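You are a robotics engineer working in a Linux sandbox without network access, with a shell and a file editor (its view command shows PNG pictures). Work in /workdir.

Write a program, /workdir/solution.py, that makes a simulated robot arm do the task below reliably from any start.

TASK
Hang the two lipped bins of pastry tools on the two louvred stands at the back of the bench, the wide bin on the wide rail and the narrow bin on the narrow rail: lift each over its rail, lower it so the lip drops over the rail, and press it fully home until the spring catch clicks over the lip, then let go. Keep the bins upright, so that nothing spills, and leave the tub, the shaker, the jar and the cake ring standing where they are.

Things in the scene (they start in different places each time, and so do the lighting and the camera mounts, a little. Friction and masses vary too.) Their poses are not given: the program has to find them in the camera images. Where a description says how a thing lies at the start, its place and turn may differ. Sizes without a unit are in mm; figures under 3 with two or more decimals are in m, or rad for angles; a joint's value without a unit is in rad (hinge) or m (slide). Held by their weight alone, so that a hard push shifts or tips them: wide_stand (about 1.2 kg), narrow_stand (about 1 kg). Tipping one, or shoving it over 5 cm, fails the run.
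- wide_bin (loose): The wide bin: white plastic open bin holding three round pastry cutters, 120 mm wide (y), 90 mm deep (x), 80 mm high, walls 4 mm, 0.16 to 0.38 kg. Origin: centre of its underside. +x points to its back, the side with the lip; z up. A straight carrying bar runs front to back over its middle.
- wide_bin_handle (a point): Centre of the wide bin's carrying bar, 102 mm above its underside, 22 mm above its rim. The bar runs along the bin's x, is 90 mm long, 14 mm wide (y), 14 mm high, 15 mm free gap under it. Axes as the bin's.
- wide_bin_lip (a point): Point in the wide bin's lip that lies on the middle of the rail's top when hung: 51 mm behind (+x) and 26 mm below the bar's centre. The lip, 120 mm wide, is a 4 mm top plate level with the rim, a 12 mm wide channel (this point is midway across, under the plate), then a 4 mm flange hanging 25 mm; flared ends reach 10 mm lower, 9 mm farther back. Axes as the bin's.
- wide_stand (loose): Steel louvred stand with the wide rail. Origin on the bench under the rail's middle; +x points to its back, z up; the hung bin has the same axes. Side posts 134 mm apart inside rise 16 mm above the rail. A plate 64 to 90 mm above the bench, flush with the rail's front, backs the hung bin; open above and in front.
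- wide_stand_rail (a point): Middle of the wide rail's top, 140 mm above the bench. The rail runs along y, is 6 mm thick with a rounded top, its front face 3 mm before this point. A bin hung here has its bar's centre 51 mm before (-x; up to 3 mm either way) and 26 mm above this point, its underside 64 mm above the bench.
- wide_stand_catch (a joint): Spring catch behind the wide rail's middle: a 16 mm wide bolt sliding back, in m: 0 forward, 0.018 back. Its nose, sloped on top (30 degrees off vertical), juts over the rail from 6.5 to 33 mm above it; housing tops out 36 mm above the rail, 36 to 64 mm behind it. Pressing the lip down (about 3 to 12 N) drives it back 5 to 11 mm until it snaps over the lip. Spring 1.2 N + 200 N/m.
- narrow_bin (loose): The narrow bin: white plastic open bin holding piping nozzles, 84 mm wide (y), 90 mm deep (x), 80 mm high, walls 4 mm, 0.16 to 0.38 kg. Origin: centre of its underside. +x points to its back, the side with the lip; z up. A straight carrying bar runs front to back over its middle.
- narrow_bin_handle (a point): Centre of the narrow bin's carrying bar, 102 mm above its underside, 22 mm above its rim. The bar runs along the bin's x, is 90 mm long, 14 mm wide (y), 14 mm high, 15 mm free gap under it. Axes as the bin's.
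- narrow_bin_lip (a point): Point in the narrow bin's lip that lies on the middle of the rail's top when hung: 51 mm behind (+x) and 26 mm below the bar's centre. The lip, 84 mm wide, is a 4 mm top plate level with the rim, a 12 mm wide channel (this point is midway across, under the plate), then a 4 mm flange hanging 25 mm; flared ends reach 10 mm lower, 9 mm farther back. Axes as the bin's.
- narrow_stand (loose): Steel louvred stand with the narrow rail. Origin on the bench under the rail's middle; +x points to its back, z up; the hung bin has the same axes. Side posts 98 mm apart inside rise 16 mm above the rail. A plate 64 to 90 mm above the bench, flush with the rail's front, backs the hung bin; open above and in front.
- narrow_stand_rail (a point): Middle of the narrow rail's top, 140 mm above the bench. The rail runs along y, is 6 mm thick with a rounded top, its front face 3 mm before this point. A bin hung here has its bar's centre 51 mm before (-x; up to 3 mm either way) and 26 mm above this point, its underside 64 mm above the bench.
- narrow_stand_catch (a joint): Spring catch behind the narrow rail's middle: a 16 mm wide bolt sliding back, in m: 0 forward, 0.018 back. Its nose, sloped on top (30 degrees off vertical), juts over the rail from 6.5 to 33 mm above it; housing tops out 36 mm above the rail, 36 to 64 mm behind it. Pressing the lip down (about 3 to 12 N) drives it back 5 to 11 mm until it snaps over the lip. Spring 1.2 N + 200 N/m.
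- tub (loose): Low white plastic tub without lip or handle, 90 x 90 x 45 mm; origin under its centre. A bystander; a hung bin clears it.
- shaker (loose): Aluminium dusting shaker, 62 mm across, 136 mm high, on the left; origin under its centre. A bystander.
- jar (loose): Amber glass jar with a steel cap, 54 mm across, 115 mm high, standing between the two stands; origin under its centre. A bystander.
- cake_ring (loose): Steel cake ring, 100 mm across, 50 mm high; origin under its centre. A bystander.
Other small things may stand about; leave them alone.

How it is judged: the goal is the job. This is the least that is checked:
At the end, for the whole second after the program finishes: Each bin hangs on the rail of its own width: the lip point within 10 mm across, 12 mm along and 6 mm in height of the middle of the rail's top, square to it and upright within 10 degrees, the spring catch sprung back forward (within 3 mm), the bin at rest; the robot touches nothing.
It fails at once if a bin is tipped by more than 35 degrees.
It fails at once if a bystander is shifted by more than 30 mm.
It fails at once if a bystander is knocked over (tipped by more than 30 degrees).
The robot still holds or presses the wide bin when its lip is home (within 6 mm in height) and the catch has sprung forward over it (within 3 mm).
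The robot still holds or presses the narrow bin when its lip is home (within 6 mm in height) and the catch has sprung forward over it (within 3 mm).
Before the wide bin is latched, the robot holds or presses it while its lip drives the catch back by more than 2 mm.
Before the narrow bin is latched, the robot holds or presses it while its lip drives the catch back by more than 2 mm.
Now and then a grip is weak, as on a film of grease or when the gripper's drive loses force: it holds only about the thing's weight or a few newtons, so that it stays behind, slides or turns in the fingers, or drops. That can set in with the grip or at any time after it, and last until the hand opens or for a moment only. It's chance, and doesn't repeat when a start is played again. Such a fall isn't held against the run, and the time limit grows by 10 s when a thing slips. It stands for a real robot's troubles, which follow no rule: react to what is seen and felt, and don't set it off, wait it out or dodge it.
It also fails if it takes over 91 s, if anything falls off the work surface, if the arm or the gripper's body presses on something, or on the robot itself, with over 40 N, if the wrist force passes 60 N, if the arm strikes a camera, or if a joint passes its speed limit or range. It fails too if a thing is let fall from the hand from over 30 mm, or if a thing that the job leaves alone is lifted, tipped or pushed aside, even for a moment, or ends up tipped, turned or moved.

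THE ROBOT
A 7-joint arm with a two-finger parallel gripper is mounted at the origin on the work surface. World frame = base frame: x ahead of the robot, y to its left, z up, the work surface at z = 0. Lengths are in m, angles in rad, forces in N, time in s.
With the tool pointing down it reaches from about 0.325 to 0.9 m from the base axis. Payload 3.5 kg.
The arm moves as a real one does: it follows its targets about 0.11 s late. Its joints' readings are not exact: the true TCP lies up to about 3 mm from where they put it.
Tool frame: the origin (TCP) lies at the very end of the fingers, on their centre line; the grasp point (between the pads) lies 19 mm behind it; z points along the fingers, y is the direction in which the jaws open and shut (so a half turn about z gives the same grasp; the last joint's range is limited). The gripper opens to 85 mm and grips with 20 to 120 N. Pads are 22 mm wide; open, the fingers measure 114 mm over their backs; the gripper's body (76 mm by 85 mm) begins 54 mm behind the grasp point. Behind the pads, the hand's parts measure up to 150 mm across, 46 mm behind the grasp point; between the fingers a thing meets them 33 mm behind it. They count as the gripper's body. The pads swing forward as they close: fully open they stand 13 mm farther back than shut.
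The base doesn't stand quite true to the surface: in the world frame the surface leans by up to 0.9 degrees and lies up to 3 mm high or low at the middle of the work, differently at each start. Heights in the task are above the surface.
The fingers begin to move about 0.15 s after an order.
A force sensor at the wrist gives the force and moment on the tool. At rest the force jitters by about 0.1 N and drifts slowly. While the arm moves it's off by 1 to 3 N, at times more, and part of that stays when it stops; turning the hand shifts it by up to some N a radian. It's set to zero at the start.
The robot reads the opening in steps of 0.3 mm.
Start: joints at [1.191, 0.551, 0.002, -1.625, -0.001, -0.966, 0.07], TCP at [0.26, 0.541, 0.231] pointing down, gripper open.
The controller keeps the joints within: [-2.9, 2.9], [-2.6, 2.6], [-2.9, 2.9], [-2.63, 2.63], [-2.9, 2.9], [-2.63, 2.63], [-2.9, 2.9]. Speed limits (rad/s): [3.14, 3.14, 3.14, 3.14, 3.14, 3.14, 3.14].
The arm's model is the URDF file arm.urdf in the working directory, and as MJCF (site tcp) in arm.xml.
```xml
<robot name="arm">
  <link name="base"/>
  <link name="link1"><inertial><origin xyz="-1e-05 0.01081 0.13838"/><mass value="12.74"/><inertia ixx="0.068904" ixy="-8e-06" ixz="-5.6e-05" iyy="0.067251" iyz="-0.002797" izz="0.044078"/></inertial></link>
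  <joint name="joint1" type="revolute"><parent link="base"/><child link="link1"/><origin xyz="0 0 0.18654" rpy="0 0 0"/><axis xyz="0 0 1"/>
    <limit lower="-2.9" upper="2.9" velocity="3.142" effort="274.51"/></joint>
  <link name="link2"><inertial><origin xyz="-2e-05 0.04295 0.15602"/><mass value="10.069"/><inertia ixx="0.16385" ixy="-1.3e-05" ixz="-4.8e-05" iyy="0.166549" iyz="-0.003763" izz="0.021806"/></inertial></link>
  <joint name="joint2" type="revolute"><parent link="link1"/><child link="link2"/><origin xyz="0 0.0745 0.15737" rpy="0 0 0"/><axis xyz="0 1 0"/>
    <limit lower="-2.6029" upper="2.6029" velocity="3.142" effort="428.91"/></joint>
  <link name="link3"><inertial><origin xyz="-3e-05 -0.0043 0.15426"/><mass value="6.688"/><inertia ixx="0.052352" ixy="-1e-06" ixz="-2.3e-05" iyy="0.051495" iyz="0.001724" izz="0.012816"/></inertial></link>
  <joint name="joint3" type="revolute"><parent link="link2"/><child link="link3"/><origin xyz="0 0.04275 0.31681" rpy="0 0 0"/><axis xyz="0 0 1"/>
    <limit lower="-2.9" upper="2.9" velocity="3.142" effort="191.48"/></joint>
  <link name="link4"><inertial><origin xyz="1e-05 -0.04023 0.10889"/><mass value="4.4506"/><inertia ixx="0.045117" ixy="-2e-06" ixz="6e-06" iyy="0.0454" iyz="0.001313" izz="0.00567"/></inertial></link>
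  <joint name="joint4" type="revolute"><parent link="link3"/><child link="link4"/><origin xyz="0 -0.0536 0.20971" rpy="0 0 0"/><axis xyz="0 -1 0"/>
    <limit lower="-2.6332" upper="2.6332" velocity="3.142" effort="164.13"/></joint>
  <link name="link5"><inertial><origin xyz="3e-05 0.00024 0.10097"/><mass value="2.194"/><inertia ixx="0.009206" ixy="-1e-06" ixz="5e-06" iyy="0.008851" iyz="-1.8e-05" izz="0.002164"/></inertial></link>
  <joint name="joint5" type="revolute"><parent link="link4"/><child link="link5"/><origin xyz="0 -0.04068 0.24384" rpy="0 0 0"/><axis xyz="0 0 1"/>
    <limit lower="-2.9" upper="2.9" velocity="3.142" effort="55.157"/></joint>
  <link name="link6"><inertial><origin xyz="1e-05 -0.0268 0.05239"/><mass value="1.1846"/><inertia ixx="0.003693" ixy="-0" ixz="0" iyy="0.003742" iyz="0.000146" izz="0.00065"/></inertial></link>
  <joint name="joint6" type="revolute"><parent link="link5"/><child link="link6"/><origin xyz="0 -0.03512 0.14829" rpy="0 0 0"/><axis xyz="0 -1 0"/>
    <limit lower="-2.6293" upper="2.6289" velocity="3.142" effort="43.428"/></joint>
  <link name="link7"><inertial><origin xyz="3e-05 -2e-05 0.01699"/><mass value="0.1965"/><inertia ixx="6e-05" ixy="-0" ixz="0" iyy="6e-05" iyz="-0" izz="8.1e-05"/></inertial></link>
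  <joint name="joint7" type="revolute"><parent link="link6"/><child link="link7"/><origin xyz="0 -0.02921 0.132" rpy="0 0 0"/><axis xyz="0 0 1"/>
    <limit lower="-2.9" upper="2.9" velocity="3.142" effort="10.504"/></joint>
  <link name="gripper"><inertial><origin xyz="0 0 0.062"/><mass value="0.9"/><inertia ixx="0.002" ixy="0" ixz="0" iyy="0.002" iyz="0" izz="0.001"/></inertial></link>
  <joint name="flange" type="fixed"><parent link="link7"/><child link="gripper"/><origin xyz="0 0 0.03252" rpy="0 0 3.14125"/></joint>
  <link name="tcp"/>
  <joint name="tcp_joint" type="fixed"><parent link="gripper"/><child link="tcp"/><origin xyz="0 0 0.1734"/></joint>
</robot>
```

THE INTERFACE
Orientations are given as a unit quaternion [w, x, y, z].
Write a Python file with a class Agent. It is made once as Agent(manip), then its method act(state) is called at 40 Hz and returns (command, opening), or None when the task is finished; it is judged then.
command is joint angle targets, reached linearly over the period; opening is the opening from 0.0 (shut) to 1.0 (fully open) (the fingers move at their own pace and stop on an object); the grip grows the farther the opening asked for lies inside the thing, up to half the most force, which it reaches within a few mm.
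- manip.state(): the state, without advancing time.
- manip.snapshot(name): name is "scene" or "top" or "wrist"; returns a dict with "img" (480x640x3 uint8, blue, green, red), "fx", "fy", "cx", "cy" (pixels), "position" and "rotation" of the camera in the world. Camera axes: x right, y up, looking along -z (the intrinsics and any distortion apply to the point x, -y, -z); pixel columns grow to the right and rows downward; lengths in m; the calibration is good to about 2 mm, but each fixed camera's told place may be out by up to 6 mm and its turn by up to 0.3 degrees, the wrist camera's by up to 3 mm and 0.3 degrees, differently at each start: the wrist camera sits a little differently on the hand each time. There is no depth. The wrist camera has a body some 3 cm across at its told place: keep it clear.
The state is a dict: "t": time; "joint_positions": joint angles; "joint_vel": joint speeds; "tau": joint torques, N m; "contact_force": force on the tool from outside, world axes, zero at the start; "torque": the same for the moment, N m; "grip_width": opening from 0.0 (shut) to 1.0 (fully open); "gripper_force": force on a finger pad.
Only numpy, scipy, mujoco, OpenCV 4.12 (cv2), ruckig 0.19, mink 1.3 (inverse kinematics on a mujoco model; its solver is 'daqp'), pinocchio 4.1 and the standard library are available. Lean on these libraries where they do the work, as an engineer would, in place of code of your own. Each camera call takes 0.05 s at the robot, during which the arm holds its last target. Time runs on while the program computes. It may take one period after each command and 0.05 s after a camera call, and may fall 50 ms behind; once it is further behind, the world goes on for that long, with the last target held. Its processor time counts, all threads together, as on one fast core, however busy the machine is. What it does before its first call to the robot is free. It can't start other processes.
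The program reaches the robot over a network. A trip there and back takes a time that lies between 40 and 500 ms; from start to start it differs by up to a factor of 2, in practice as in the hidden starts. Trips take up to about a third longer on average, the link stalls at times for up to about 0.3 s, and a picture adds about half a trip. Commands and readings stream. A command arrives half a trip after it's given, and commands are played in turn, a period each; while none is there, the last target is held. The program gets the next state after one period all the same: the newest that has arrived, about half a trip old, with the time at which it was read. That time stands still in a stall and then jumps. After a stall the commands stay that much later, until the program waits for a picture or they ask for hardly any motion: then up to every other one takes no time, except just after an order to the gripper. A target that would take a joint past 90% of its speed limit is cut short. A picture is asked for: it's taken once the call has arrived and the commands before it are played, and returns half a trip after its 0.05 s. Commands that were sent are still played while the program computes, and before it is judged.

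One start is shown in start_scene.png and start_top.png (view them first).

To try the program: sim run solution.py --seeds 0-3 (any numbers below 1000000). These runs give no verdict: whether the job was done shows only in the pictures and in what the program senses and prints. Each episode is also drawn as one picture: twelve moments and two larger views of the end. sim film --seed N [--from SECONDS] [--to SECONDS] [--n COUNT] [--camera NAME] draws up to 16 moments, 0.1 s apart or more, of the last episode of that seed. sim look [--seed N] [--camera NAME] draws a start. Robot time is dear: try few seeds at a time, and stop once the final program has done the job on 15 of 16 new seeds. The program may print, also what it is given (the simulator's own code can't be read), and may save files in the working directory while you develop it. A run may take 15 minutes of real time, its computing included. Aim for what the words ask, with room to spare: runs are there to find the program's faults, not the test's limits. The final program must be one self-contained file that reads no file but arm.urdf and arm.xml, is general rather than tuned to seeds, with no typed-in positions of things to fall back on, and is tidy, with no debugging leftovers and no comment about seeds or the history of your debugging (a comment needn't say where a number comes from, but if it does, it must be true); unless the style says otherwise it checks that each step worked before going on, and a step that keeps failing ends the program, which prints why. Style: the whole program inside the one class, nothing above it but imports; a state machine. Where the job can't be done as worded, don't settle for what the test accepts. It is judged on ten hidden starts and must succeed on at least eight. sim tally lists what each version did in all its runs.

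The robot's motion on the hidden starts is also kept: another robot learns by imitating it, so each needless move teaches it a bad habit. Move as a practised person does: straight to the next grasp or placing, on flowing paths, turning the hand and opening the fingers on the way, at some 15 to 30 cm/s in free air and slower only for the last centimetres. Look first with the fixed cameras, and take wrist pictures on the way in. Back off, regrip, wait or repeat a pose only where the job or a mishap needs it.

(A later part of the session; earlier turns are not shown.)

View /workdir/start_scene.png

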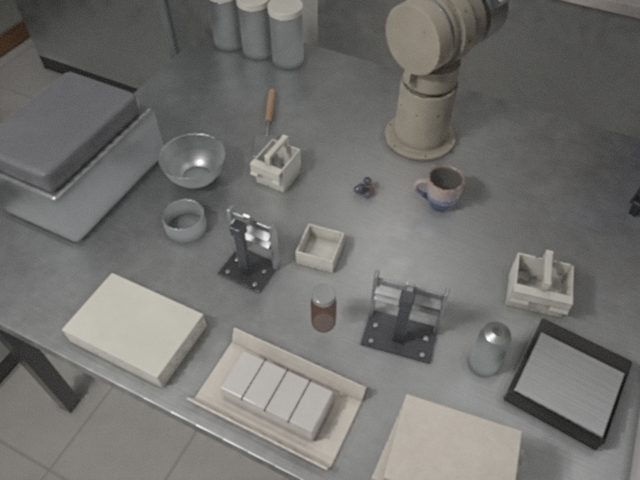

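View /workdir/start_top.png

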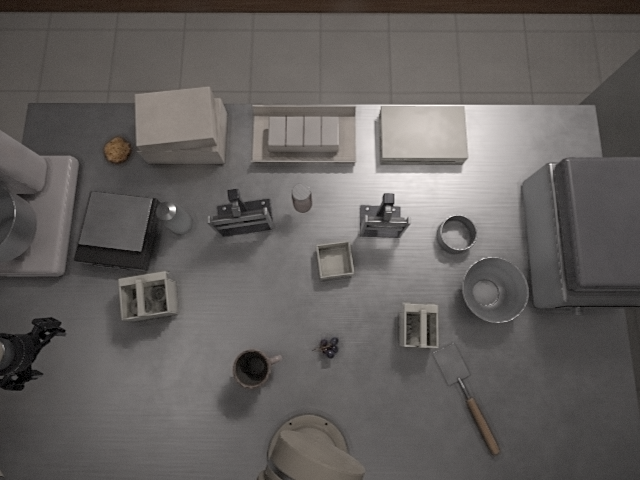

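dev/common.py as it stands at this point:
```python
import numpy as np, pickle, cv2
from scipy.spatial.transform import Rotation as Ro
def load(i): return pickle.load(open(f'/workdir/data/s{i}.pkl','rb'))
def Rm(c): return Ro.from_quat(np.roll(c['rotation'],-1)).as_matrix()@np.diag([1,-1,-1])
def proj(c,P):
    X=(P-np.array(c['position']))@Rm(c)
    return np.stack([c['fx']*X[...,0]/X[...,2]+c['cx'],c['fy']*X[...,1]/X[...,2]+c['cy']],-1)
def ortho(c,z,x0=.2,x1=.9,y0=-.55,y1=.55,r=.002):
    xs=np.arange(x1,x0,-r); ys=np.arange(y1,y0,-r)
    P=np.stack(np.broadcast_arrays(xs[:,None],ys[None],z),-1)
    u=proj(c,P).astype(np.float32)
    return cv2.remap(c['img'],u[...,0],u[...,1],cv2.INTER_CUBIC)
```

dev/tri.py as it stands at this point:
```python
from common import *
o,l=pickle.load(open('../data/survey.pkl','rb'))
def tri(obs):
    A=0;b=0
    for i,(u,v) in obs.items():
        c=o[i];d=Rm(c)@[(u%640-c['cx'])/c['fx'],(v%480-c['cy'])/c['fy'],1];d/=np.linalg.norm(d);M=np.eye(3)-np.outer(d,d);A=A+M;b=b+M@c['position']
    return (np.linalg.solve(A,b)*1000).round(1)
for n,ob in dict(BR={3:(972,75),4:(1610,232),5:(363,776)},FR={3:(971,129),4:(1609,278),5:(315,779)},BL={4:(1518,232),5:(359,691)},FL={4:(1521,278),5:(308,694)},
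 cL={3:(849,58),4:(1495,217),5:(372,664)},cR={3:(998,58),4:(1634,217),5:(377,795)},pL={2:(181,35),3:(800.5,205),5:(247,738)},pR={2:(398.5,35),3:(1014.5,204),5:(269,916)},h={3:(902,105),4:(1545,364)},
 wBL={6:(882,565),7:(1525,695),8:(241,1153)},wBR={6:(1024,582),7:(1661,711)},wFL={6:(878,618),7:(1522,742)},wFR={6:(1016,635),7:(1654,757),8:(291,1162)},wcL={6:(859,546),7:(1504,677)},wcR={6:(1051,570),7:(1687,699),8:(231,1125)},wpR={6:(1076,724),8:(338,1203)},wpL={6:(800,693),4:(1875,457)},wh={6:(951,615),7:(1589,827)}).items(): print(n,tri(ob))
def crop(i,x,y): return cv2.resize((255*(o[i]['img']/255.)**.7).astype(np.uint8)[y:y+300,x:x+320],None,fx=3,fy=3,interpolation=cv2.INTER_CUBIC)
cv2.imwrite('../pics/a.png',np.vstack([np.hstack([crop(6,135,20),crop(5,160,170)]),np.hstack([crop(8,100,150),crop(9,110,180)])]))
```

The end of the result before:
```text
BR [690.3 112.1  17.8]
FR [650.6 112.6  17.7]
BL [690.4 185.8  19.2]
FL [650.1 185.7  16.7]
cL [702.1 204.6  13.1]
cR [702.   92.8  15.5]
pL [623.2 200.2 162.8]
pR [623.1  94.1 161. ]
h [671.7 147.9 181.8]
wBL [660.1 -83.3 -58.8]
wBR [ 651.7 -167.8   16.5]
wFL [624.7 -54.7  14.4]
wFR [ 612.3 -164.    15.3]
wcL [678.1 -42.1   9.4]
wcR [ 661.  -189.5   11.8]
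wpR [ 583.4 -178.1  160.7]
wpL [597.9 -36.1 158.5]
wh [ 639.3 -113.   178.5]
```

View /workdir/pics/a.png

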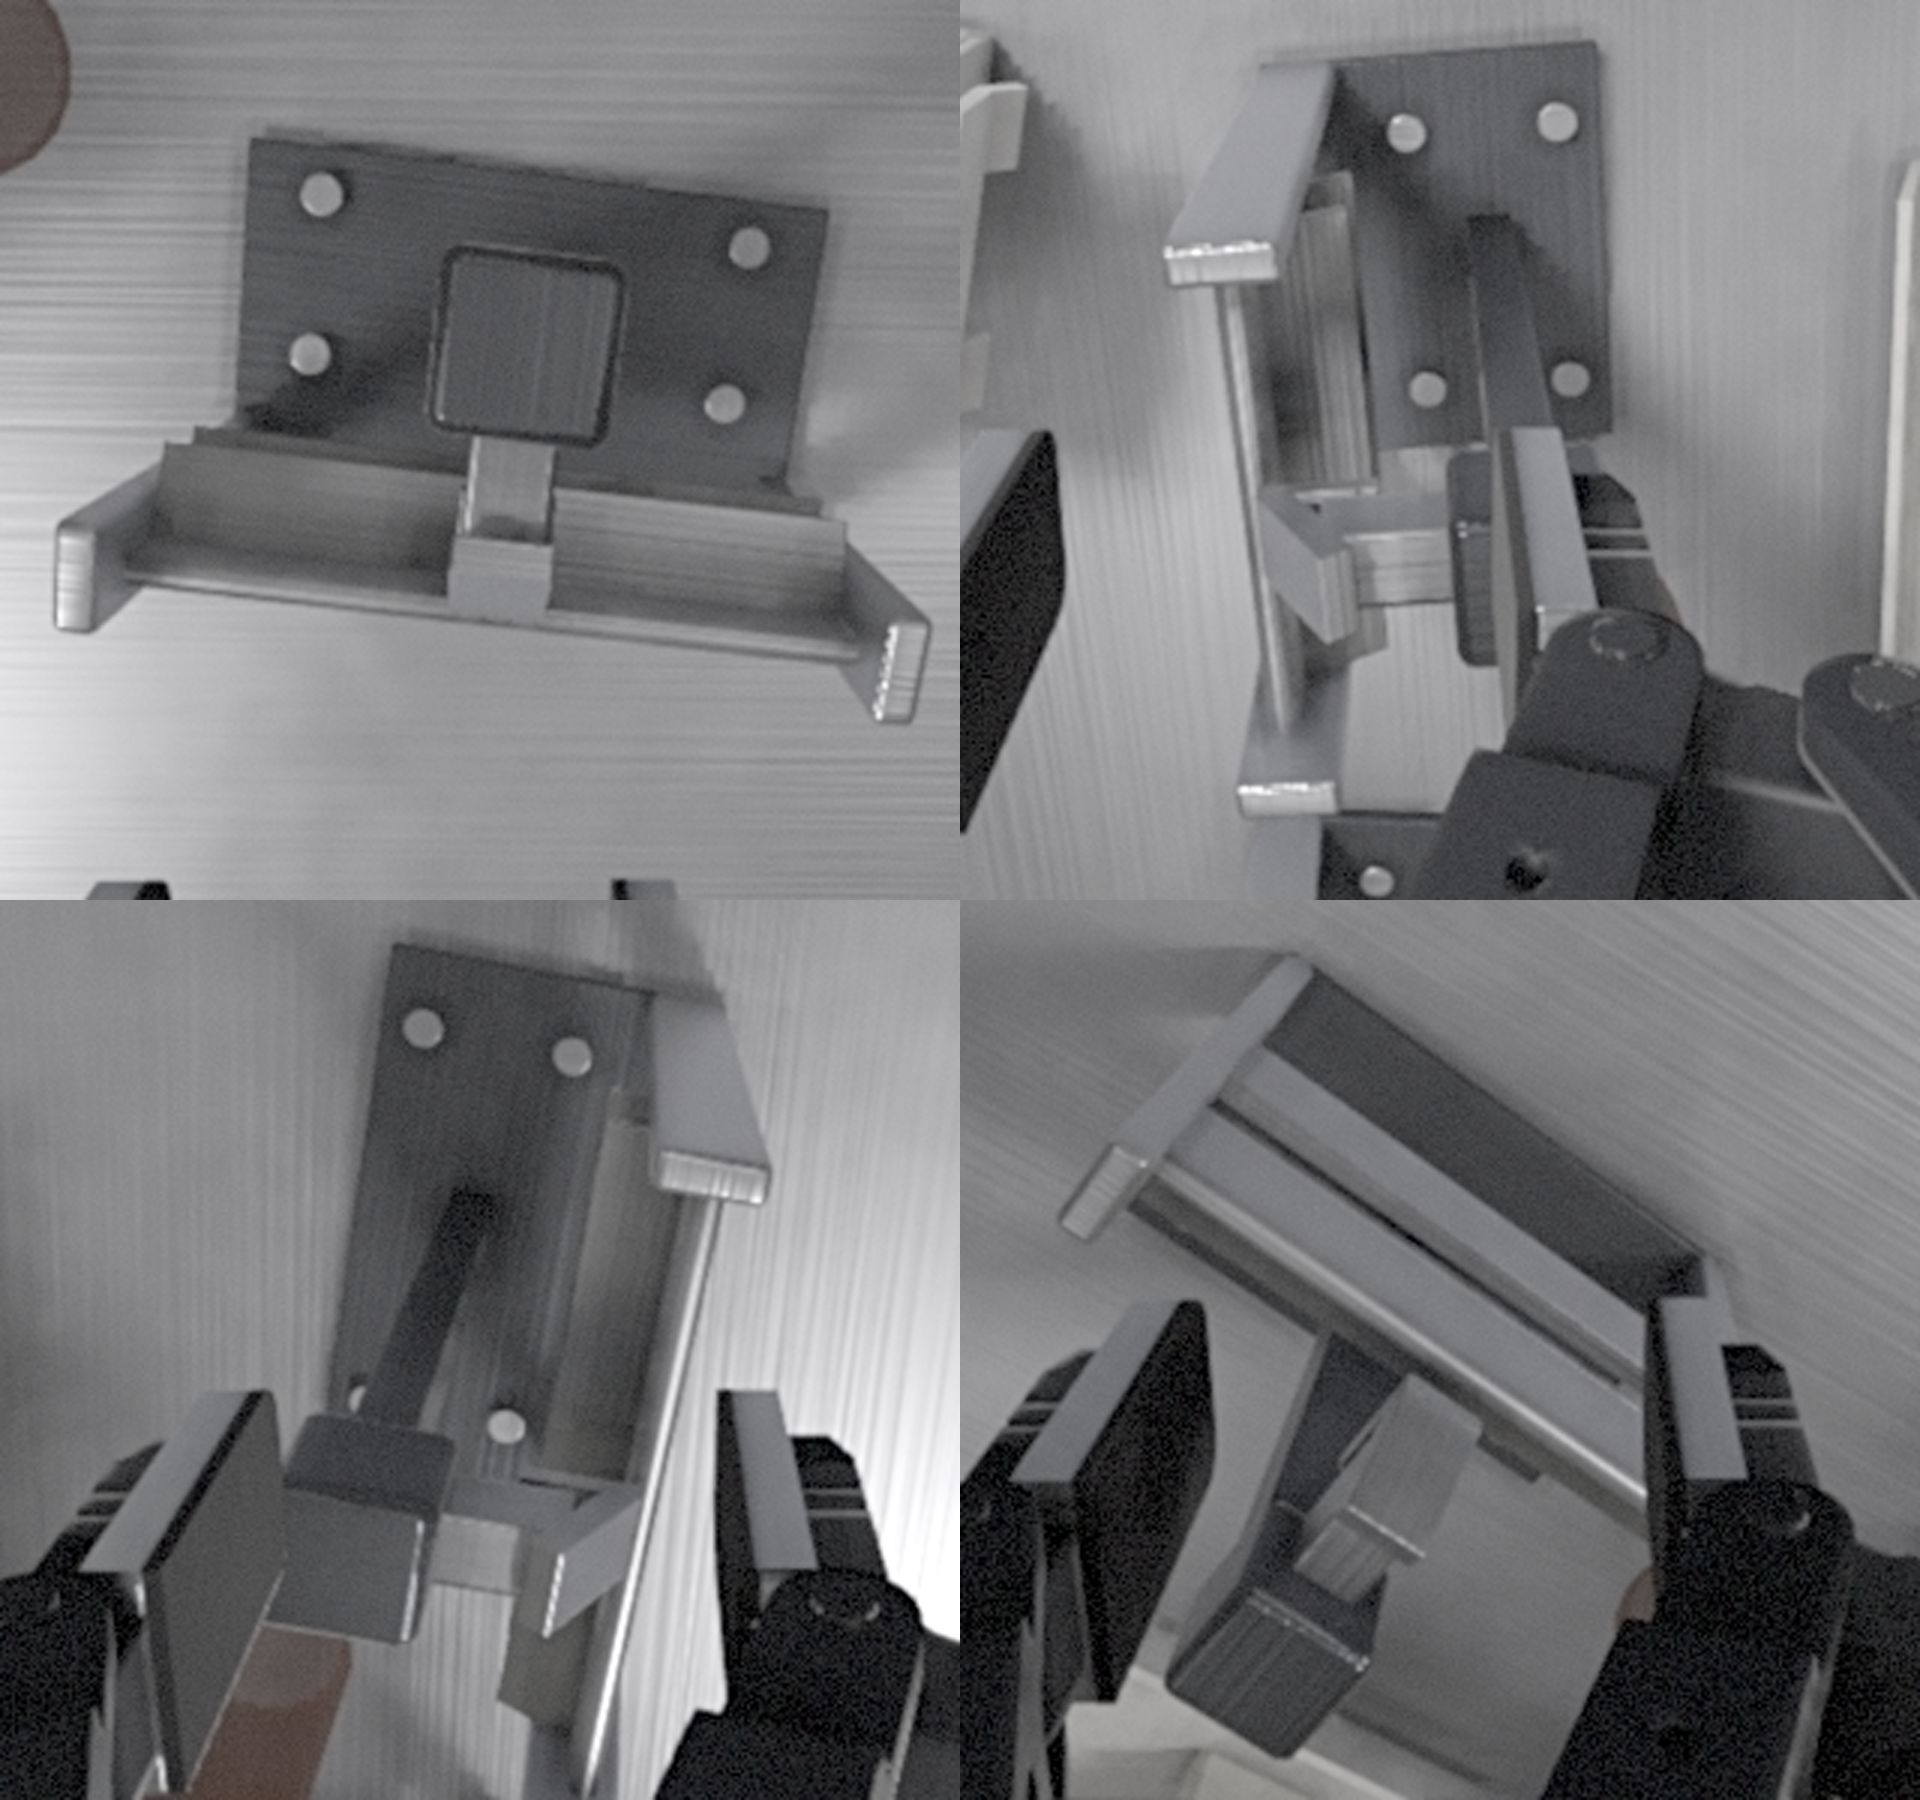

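```bash
cd /workdir/dev; cat > vis.py <<'E'
import itertools
from types import SimpleNamespace

import cv2
import mink
import mujoco
import numpy as np
import ruckig
from scipy.interpolate import BSpline
from scipy.spatial.transform import Rotation, Slerp


class Agent:
    WIDTH = {"wide": 0.120, "narrow": 0.084}
    #<vision
    # ------------------------------------------------------------------ poses (4 x 4 matrices)

    @staticmethod
    def pose(position=(0, 0, 0), yaw=0.0):
        c, s = np.cos(yaw), np.sin(yaw)
        x, y, z = position
        return np.array([[c, -s, 0, x], [s, c, 0, y], [0, 0, 1, z], [0, 0, 0, 1.0]])

    @staticmethod
    def apply(pose, points):
        return np.asarray(points) @ pose[:3, :3].T + pose[:3, 3]

    @staticmethod
    def yaw(pose):
        return np.arctan2(pose[1, 0], pose[0, 0])

    @staticmethod
    def tilt(pose):
        return np.arccos(np.clip(pose[2, 2], -1, 1))

    # ------------------------------------------------------------------ shapes, written in mm

    @staticmethod
    def outline(x0, x1, y0, y1, z, shade=0):
        """Edges of a level rectangle: right, back, left, front. Its inside is brighter than its
        surroundings (shade 1), darker (-1) or either (0)."""
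        corners = [(x0, y0, z), (x1, y0, z), (x1, y1, z), (x0, y1, z)]
        return [(corners[i], corners[(i + 1) % 4], shade) for i in range(4)]

    @staticmethod
    def sample(edges, spacing):
        """Points along the edges, in m, each with its edge's direction and shade."""
        points, tangents, shades = [], [], []
        for start, end, shade in edges:
            span = np.subtract(end, start)
            length = np.linalg.norm(span)
            count = max(1, round(length / spacing))
            points += [start + span * (i + 0.5) / count for i in range(count)]
            tangents += [span / length] * count
            shades += [shade] * count
        return SimpleNamespace(points=np.array(points) / 1000, tangents=np.array(tangents),
                               shades=np.array(shades))

    def shape(self, bold, fine, boxes):
        """Bold edges are level and show from far above; fine ones add detail; boxes hide edges."""
        return SimpleNamespace(bold=self.sample(bold, 9), edges=self.sample(bold + fine, 4),
                               boxes=np.reshape(boxes, (-1, 3, 2)) / 1000)

    def bin_shape(self, width):
        h = 500 * width
        bold = self.outline(-45, 61, -h, h, 80) + self.outline(-45, 45, -7, 7, 109, 1)[::2]
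        bold += self.outline(-41, 41, 4 - h, h - 4, 80, -1)
        fine = self.outline(-45, 45, -7, 7, 109)[1::2]
        boxes = [(-45, 45, -h, h, 0, 80), (45, 61, -h, h, 51, 80), (-45, 45, -7, 7, 95, 109),
                 (37, 45, -7, 7, 80, 95), (-45, -37, -7, 7, 80, 95), (61, 70, -h, h, 41, 46)]
        return self.shape(bold, fine, boxes)

    def stand_shape(self, width):
        inner = 500 * width + 7
        outer = inner + 8
        bold = self.outline(-30, 80, -outer, outer, 8, -1) + self.outline(36, 64, -14, 14, 175)
        bold.append(((-3, -inner, 137), (-3, inner, 137), 0))
        fine = []
        boxes = [(-30, 80, -outer, outer, 0, 8), (36, 64, -14, 14, 142, 175),
                 (44, 56, -10, 10, 8, 142), (-3, 3, -inner, inner, 64, 137),
                 (3, 28, -inner, inner, 55, 100), (2, 36, -8, 8, 146, 170)]
        for side in (-1, 1):
            y0, y1 = sorted((side * inner, side * outer))
            bold += self.outline(-8, 12, y0, y1, 155)
            boxes.append((-8, 12, y0, y1, 8, 155))
            fine += [((x, side * inner, 100), (x, side * inner, 152), 0) for x in (-8, 12)]
            for x in (28, 68):
                bolt = [(x + 5 * np.cos(a), side * (outer - 20) + 5 * np.sin(a), 11)
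                        for a in np.linspace(0, 2 * np.pi, 9)]
                fine += [(a, b, 1) for a, b in zip(bolt, bolt[1:])]
        return self.shape(bold, fine, boxes)

    def hand_shape(self, opening):
        """The fingers and linkages that hide part of the wrist camera's view, in the tool frame."""
        g = 42.5 * opening
        boxes = [(-13, 13, g - 1, g + 17, -45, 1), (-13, 13, -g - 17, 1 - g, -45, 1),
                 (-22, 22, g - 4, 75, -100, -30), (-22, 22, -75, 4 - g, -100, -30)]
        return SimpleNamespace(boxes=np.reshape(boxes, (-1, 3, 2)) / 1000)

    # ------------------------------------------------------------------ vision

    def picture(self, camera):
        """A picture as the gradient of its log brightness, with the camera's optical frame."""
        shot = self.manip.snapshot(camera)
        pose = self.pose(shot["position"])
        pose[:3, :3] = Rotation.from_quat(np.roll(shot["rotation"], -1)).as_matrix() * (1, -1, -1)
        grey = cv2.cvtColor(np.asarray(shot["img"], np.float32), cv2.COLOR_BGR2GRAY)
        light = np.log(cv2.GaussianBlur(grey, (0, 0), 0.7) + 25)
        return SimpleNamespace(pose=pose, light=light, gradient=self.gradient(light),
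                               focal=np.array([shot["fx"], shot["fy"]]),
                               centre=np.array([shot["cx"], shot["cy"]]))

    @staticmethod
    def gradient(image):
        return np.dstack([cv2.Sobel(image, cv2.CV_32F, dx, 1 - dx, scale=1 / 8) for dx in (1, 0)])

    @staticmethod
    def saturate(gradient, knee=0.03):
        """Shrinks strong gradients to unit length, so that glare and shade count alike."""
        return gradient / np.sqrt(gradient[..., :1] ** 2 + gradient[..., 1:] ** 2 + knee ** 2)

    @staticmethod
    def project(view, points):
        local = (points - view.pose[:3, 3]) @ view.pose[:3, :3]
        return local[..., :2] / local[..., 2:] * view.focal + view.centre

    @staticmethod
    def contrast(gradient, seen, pixels):
        """Edge strength across each seen edge point, at that point's row of trial pixels."""
        found = cv2.remap(gradient, pixels.astype(np.float32), None, cv2.INTER_LINEAR)
        normals = seen.normals.astype(np.float32)
        across = found[..., 0] * normals[:, :1] + found[..., 1] * normals[:, 1:]
        across[seen.shades == 0] = np.abs(across[seen.shades == 0])
        across[seen.shades < 0] *= -1
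        return across

    def visible(self, view, shape, pose, others=()):
        """Marks the edge points in view that neither the shape nor the (shape, pose) others hide."""
        points = self.apply(pose, shape.edges.points)
        pixels = self.project(view, points)
        clear = np.all((pixels > 3) & (pixels < np.subtract(view.light.shape[::-1], 4)), axis=1)
        for body, place in ((shape, pose), *others):
            boxes = body.boxes + np.array([-1, 1]) * (-0.0004 if body is shape else 0.002)
            inverse = np.linalg.inv(place)
            eye = self.apply(inverse, view.pose[:3, 3])
            rays = self.apply(inverse, points)[:, None] - eye + 1e-12
            a, b = (boxes[..., 0] - eye) / rays, (boxes[..., 1] - eye) / rays
            enter, leave = np.minimum(a, b).max(axis=2), np.maximum(a, b).min(axis=2)
            clear &= ~np.any((enter < leave) & (enter < 1) & (leave > 0), axis=1)
        return clear

    def predict(self, view, shape, pose, mask):
        """Where the marked edge points should show, and how they move when the shape shifts."""
        points = self.apply(pose, shape.edges.points[mask])
        pixels = self.project(view, points)
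        flow = (self.project(view, points[:, None] + 1e-5 * np.eye(3)) - pixels[:, None]) / 1e-5
        along = np.einsum("ni,nij->nj", shape.edges.tangents[mask] @ pose[:3, :3].T, flow)
        normals = along[:, ::-1] * (1, -1) / np.linalg.norm(along, axis=1, keepdims=True)
        return SimpleNamespace(points=points, pixels=pixels, flow=flow, normals=normals,
                               shades=shape.edges.shades[mask])

    def scan(self, view, shape, turn, count):
        """The best few poses anywhere within reach, by matching the bold edges in plan view."""
        cell, pad = 0.0025, 46
        xs, ys = np.arange(0.08, 0.95, cell), np.arange(-0.66, 0.66, cell)
        plans = {}
        for z in set(shape.bold.points[:, 2]):
            grid = np.stack(np.broadcast_arrays(xs[None], ys[:, None], z), axis=-1)
            pixels = self.project(view, grid).astype(np.float32)
            plan = cv2.remap(view.light, pixels, None, cv2.INTER_LINEAR)
            plans[z] = self.saturate(self.gradient(plan))
        rows, columns = len(ys) - 2 * pad, len(xs) - 2 * pad
        yaws = np.arange(-turn, turn + 0.01, 0.08)
        scores = np.zeros((len(yaws), rows, columns), np.float32)
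        for yaw, score in zip(yaws, scores):
            turned, layers = self.pose(yaw=yaw), {}
            points = self.apply(turned, shape.bold.points)
            tangents = self.apply(turned, shape.bold.tangents)
            for (x, y, z), (tx, ty, _), shade in zip(points, tangents, shape.bold.shades):
                key = (z, tx, ty, shade)
                if key not in layers:
                    across = cv2.transform(plans[z], np.array([[ty, -tx]]) * (shade or 1))
                    layers[key] = across if shade else np.abs(across)
                row, column = pad + round(y / cell), pad + round(x / cell)
                score += layers[key][row:row + rows, column:column + columns]
        best, poses = scores.max(axis=0), []
        for _ in range(count):
            column, row = cv2.minMaxLoc(best)[3]
            yaw = yaws[scores[:, row, column].argmax()]
            poses.append(self.pose((xs[pad + column], ys[pad + row], 0), yaw))
            cv2.circle(best, (column, row), 6, 0, -1)
        return poses

    def search(self, view, shape, guesses, reach, step, others=()):
        """The best score and pose among the guesses, each tried on a level grid of shifts."""
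        ticks = np.arange(-reach, reach + step / 2, step)
        shifts = np.array(list(itertools.product(ticks, ticks, [0])))
        gradient = self.saturate(view.gradient)
        best = (0.0, guesses[0])
        for guess in guesses:
            mask = self.visible(view, shape, guess, others)
            if mask.sum() < self.FEWEST_POINTS:
                continue
            seen = self.predict(view, shape, guess, mask)
            pixels = seen.pixels[:, None] + shifts @ seen.flow
            scores = self.contrast(gradient, seen, pixels).mean(axis=0)
            if scores.max() > best[0]:
                best = (scores.max(), self.pose(shifts[scores.argmax()]) @ guess)
        return best

    def refine(self, view, shape, pose, spread, others=()):
        """Pulls a nearly right pose onto the picture's edges by robust least squares.

        spread is the pose's uncertainty along and about its own axes. Returns the share of the
        visible edge points that lie on an edge, and the pose."""
        moved, share = np.zeros(6), 0.0
        stiffness = 1 / np.square(spread)
        for window in (5, 4, 3, 2, 1.5, 1.5):
            mask = self.visible(view, shape, pose, others)
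            if mask.sum() < self.FEWEST_POINTS:
                return 0.0, pose
            seen = self.predict(view, shape, pose, mask)
            offsets = np.arange(-window - 1, window + 1.1, 0.2)
            pixels = seen.pixels[:, None] + offsets[:, None] * seen.normals[:, None]
            strength = cv2.blur(self.contrast(view.gradient, seen, pixels), (7, 1))
            middle = strength[:, 1:-1]
            peaks = middle * ((middle >= strength[:, :-2]) & (middle > strength[:, 2:]))
            peaks = np.clip(peaks, 0, 0.06) * np.exp(-0.5 * (offsets[1:-1] / window) ** 2)
            error, found = offsets[1:-1][peaks.argmax(axis=1)], peaks.max(axis=1)
            weight = np.minimum(found / 0.03, 1) / (1 + (2 * error / window) ** 2) ** 2
            shift = np.einsum("nij,nj->ni", seen.flow, seen.normals) @ pose[:3, :3]
            jacobian = np.hstack([shift, np.cross(shape.edges.points[mask], shift)])
            weighted = jacobian.T * weight
            step = np.linalg.solve(weighted @ jacobian + np.diag(stiffness),
                                   weighted @ error - stiffness * moved)
            moved += step
            change = self.pose(step[:3])
            change[:3, :3] = Rotation.from_rotvec(step[3:]).as_matrix()
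            pose = pose @ change
            share = np.mean((np.abs(error) < 1.3) & (found > 0.01))
        return share, pose

    def find(self, top, scene, shape, turn):
        """Candidate (score, pose) pairs for a thing on the bench, as both fixed cameras see it."""
        candidates = []
        for guess in self.scan(top, shape, turn, 5):
            _, guess = self.refine(top, shape, guess, (0.01, 0.01, 1e-4, 1e-4, 1e-4, 0.1))
            score_top, from_top = self.search(top, shape, [guess], 0.001, 0.001)
            score_scene, from_scene = self.search(scene, shape, [guess], 0.018, 0.0015)
            position = 0.6 * from_top[:3, 3] + 0.4 * from_scene[:3, 3]
            candidates.append(((score_top + score_scene) / 2, self.pose(position, self.yaw(guess))))
        return candidates

    def find_pair(self, top, scene, shapes, turn):
        """The best (score, pose) for the wide and for the narrow thing, standing apart."""
        options = [self.find(top, scene, shape, turn) for shape in shapes.values()]
        pairs = [(a, b) for a, b in itertools.product(*options)
                 if np.linalg.norm(a[1][:2, 3] - b[1][:2, 3]) > 0.09]
        return dict(zip(shapes, max(pairs, key=lambda pair: pair[0][0] + pair[1][0], default=())))
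    #vision>
    FEWEST_POINTS=20
E
cat > t1.py <<'E'
from common import *
from vis import Agent
import time,sys
cv2.setNumThreads(1)
class M:
    def snapshot(s,c): return c
A=Agent.__new__(Agent);A.manip=M()
B={k:A.bin_shape(w) for k,w in A.WIDTH.items()};S={k:A.stand_shape(w) for k,w in A.WIDTH.items()}
def draw(im,v,sh,p,k=1,others=(),col=(0,0,255)):
    s=A.predict(v,sh,p,A.visible(v,sh,p,others))
    for u in s.pixels: cv2.circle(im,tuple(np.round(((u+.5)*k-.5)*8).astype(int).tolist()),8 if k>1 else 1,col,-1,cv2.LINE_AA,3)
def big(c,k): return cv2.resize((255*(c['img']/255.)**.7).astype(np.uint8),None,fx=k,fy=k,interpolation=cv2.INTER_CUBIC)
if __name__=='__main__':
  ims=[]
  for i in range(24):
    d=load(i);t=time.process_time();top,sc=A.picture(d['top']),A.picture(d['scene'])
    b=A.find_pair(top,sc,B,1.2);s=A.find_pair(top,sc,S,.64);t=time.process_time()-t
    print(i,round(t,2),end=' ')
    for r,sh,tu in((b,B,1.2),(s,S,.64)):
        for k in r:
            o=[c[0] for c in A.find(top,sc,sh[k],tu) if np.linalg.norm(c[1][:2,3]-r[k][1][:2,3])>.008]
            print('| %.2f/%.2f'%(r[k][0],max(o)),(r[k][1][:2,3]*1000).round(),round(np.degrees(A.yaw(r[k][1]))),end=' ')
            draw(d['top']['img'],top,sh[k],r[k][1],col=(0,0,255) if k=='wide' else (0,255,0))
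    print();ims.append(d['top']['img'][130:400,90:520])
  cv2.imwrite('../pics/a.png',np.vstack([np.hstack(ims[j:j+4]) for j in range(0,24,4)]))
E
OMP_NUM_THREADS=1 OPENBLAS_NUM_THREADS=1 python t1.py
```

View /workdir/pics/a.png

```text
0 0.88 | 0.30/0.40 [836.  14.] 0 | 0.81/0.51 [486. 192.] -16 | 0.33/0.29 [816. -60.] 0 | 0.28/0.26 [ 308. -360.] 0 
1 0.87 | 0.29/0.25 [512. 342.] -13 | 0.64/0.23 [375. 296.] -17 | 0.25/0.21 [805.  -6.] 4 | 0.24/0.20 [445. 382.] -5 
2 0.89 | 0.28/0.31 [831.  17.] 0 | 0.81/0.45 [608.  52.] -28 | 0.40/0.28 [801. -59.] 1 | 0.27/0.25 [628.  79.] -28 
3 0.87 | 0.55/0.38 [518.  29.] -1 | 0.71/0.42 [ 310. -377.] -24 | 0.28/0.25 [817. -61.] 3 | 0.26/0.24 [665. 245.] -18 
4 0.9 | 0.30/0.25 [499. 316.] -13 | 0.49/0.42 [528.  55.] -1 | 0.37/0.32 [817. -60.] 0 | 0.37/0.24 [493. 279.] -13 
5 0.9 | 0.29/0.40 [829.  11.] 0 | 0.84/0.61 [502. 141.] -19 | 0.36/0.30 [502. 488.] 2 | 0.32/0.34 [595. 171.] -4 
6 0.93 | 0.29/0.25 [517. 494.] 9 | 0.48/0.44 [ 433. -285.] 24 | 0.31/0.25 [811. -59.] 4 | 0.34/0.28 [375. 309.] -17 
7 0.93 | 0.53/0.33 [460. 308.] -4 | 0.76/0.34 [ 320. -273.] 25 | 0.27/0.23 [735.  26.] 1 | 0.29/0.28 [425. 346.] 0 
8 0.89 | 0.26/0.34 [836.  47.] 0 | 0.72/0.42 [ 390. -410.] -32 | 0.39/0.34 [826.  41.] 0 | 0.46/0.32 [501. -30.] -8 
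9 0.87 | 0.82/0.65 [ 409. -181.] 21 | 0.25/0.48 [837. -27.] 0 | 0.29/0.19 [818. -55.] 1 | 0.34/0.24 [557.  76.] -4 
10 0.86 | 0.24/0.36 [831. -18.] 1 | 0.39/0.38 [ 359. -232.] 68 | 0.26/0.30 [817.  -8.] 6 | 0.29/0.23 [ 312. -231.] -20 
11 0.84 | 0.35/0.27 [464. 282.] 5 | 0.46/0.47 [ 398. -254.] 16 | 0.36/0.32 [818. -59.] 0 | 0.36/0.25 [617.  12.] 5 
12 0.83 | 0.33/0.31 [831.  53.] 0 | 0.34/0.36 [399. 269.] 59 | 0.26/0.23 [722.  51.] -1 | 0.19/0.21 [396. 299.] -30 
13 0.85 | 0.40/0.30 [709. 136.] -5 | 0.84/0.34 [363. 297.] 27 | 0.35/0.34 [816. -57.] -1 | 0.32/0.29 [484. -84.] 3 
14 0.81 | 0.36/0.33 [456. 327.] -62 | 0.33/0.28 [839.  70.] 1 | 0.24/0.27 [494. 532.] -4 | 0.30/0.23 [465. 323.] 29 
15 0.81 | 0.32/0.40 [831.  50.] 0 | 0.41/0.33 [392. 313.] 12 | 0.35/0.29 [813. -57.] 0 | 0.24/0.24 [437. 161.] -5 
16 0.82 | 0.28/0.26 [449. 279.] -11 | 0.34/0.27 [827.  44.] 0 | 0.28/0.25 [476. 504.] 9 | 0.30/0.25 [ 500. -256.] -11 
17 0.8 | 0.25/0.30 [374. 487.] -13 | 0.32/0.32 [ 444. -185.] 48 | 0.35/0.31 [421. 526.] -15 | 0.23/0.29 [593. 213.] -4 
18 0.82 | 0.27/0.30 [621.  63.] -63 | 0.29/0.27 [405. 230.] -59 | 0.37/0.31 [499. 529.] 0 | 0.38/0.29 [358. 243.] 27 
19 0.81 | 0.34/0.43 [835.  54.] 0 | 0.42/0.31 [444. 387.] -4 | 0.37/0.18 [814. -53.] 0 | 0.31/0.27 [704. -60.] 5 
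20 0.82 | 0.44/0.42 [438. -63.] 67 | 0.67/0.51 [366. 270.] -15 | 0.31/0.27 [821. -58.] -5 | 0.38/0.34 [420. -60.] -22 
21 0.83 | 0.37/0.29 [587.   5.] 1 | 0.28/0.27 [561. 461.] -2 | 0.23/0.26 [ 281. -358.] 10 | 0.38/0.21 [530. -97.] -4 
22 0.82 | 0.45/0.26 [ 445. -372.] 6 | 0.42/0.18 [475. 194.] -4 | 0.33/0.28 [705. -27.] -2 | 0.25/0.20 [ 433. -363.] 4 
23 0.84 | 0.28/0.33 [684. -84.] 12 | 0.47/0.32 [ 398. -218.] -58 | 0.34/0.29 [487. 517.] 13 | 0.29/0.26 [731.  15.] 12
```

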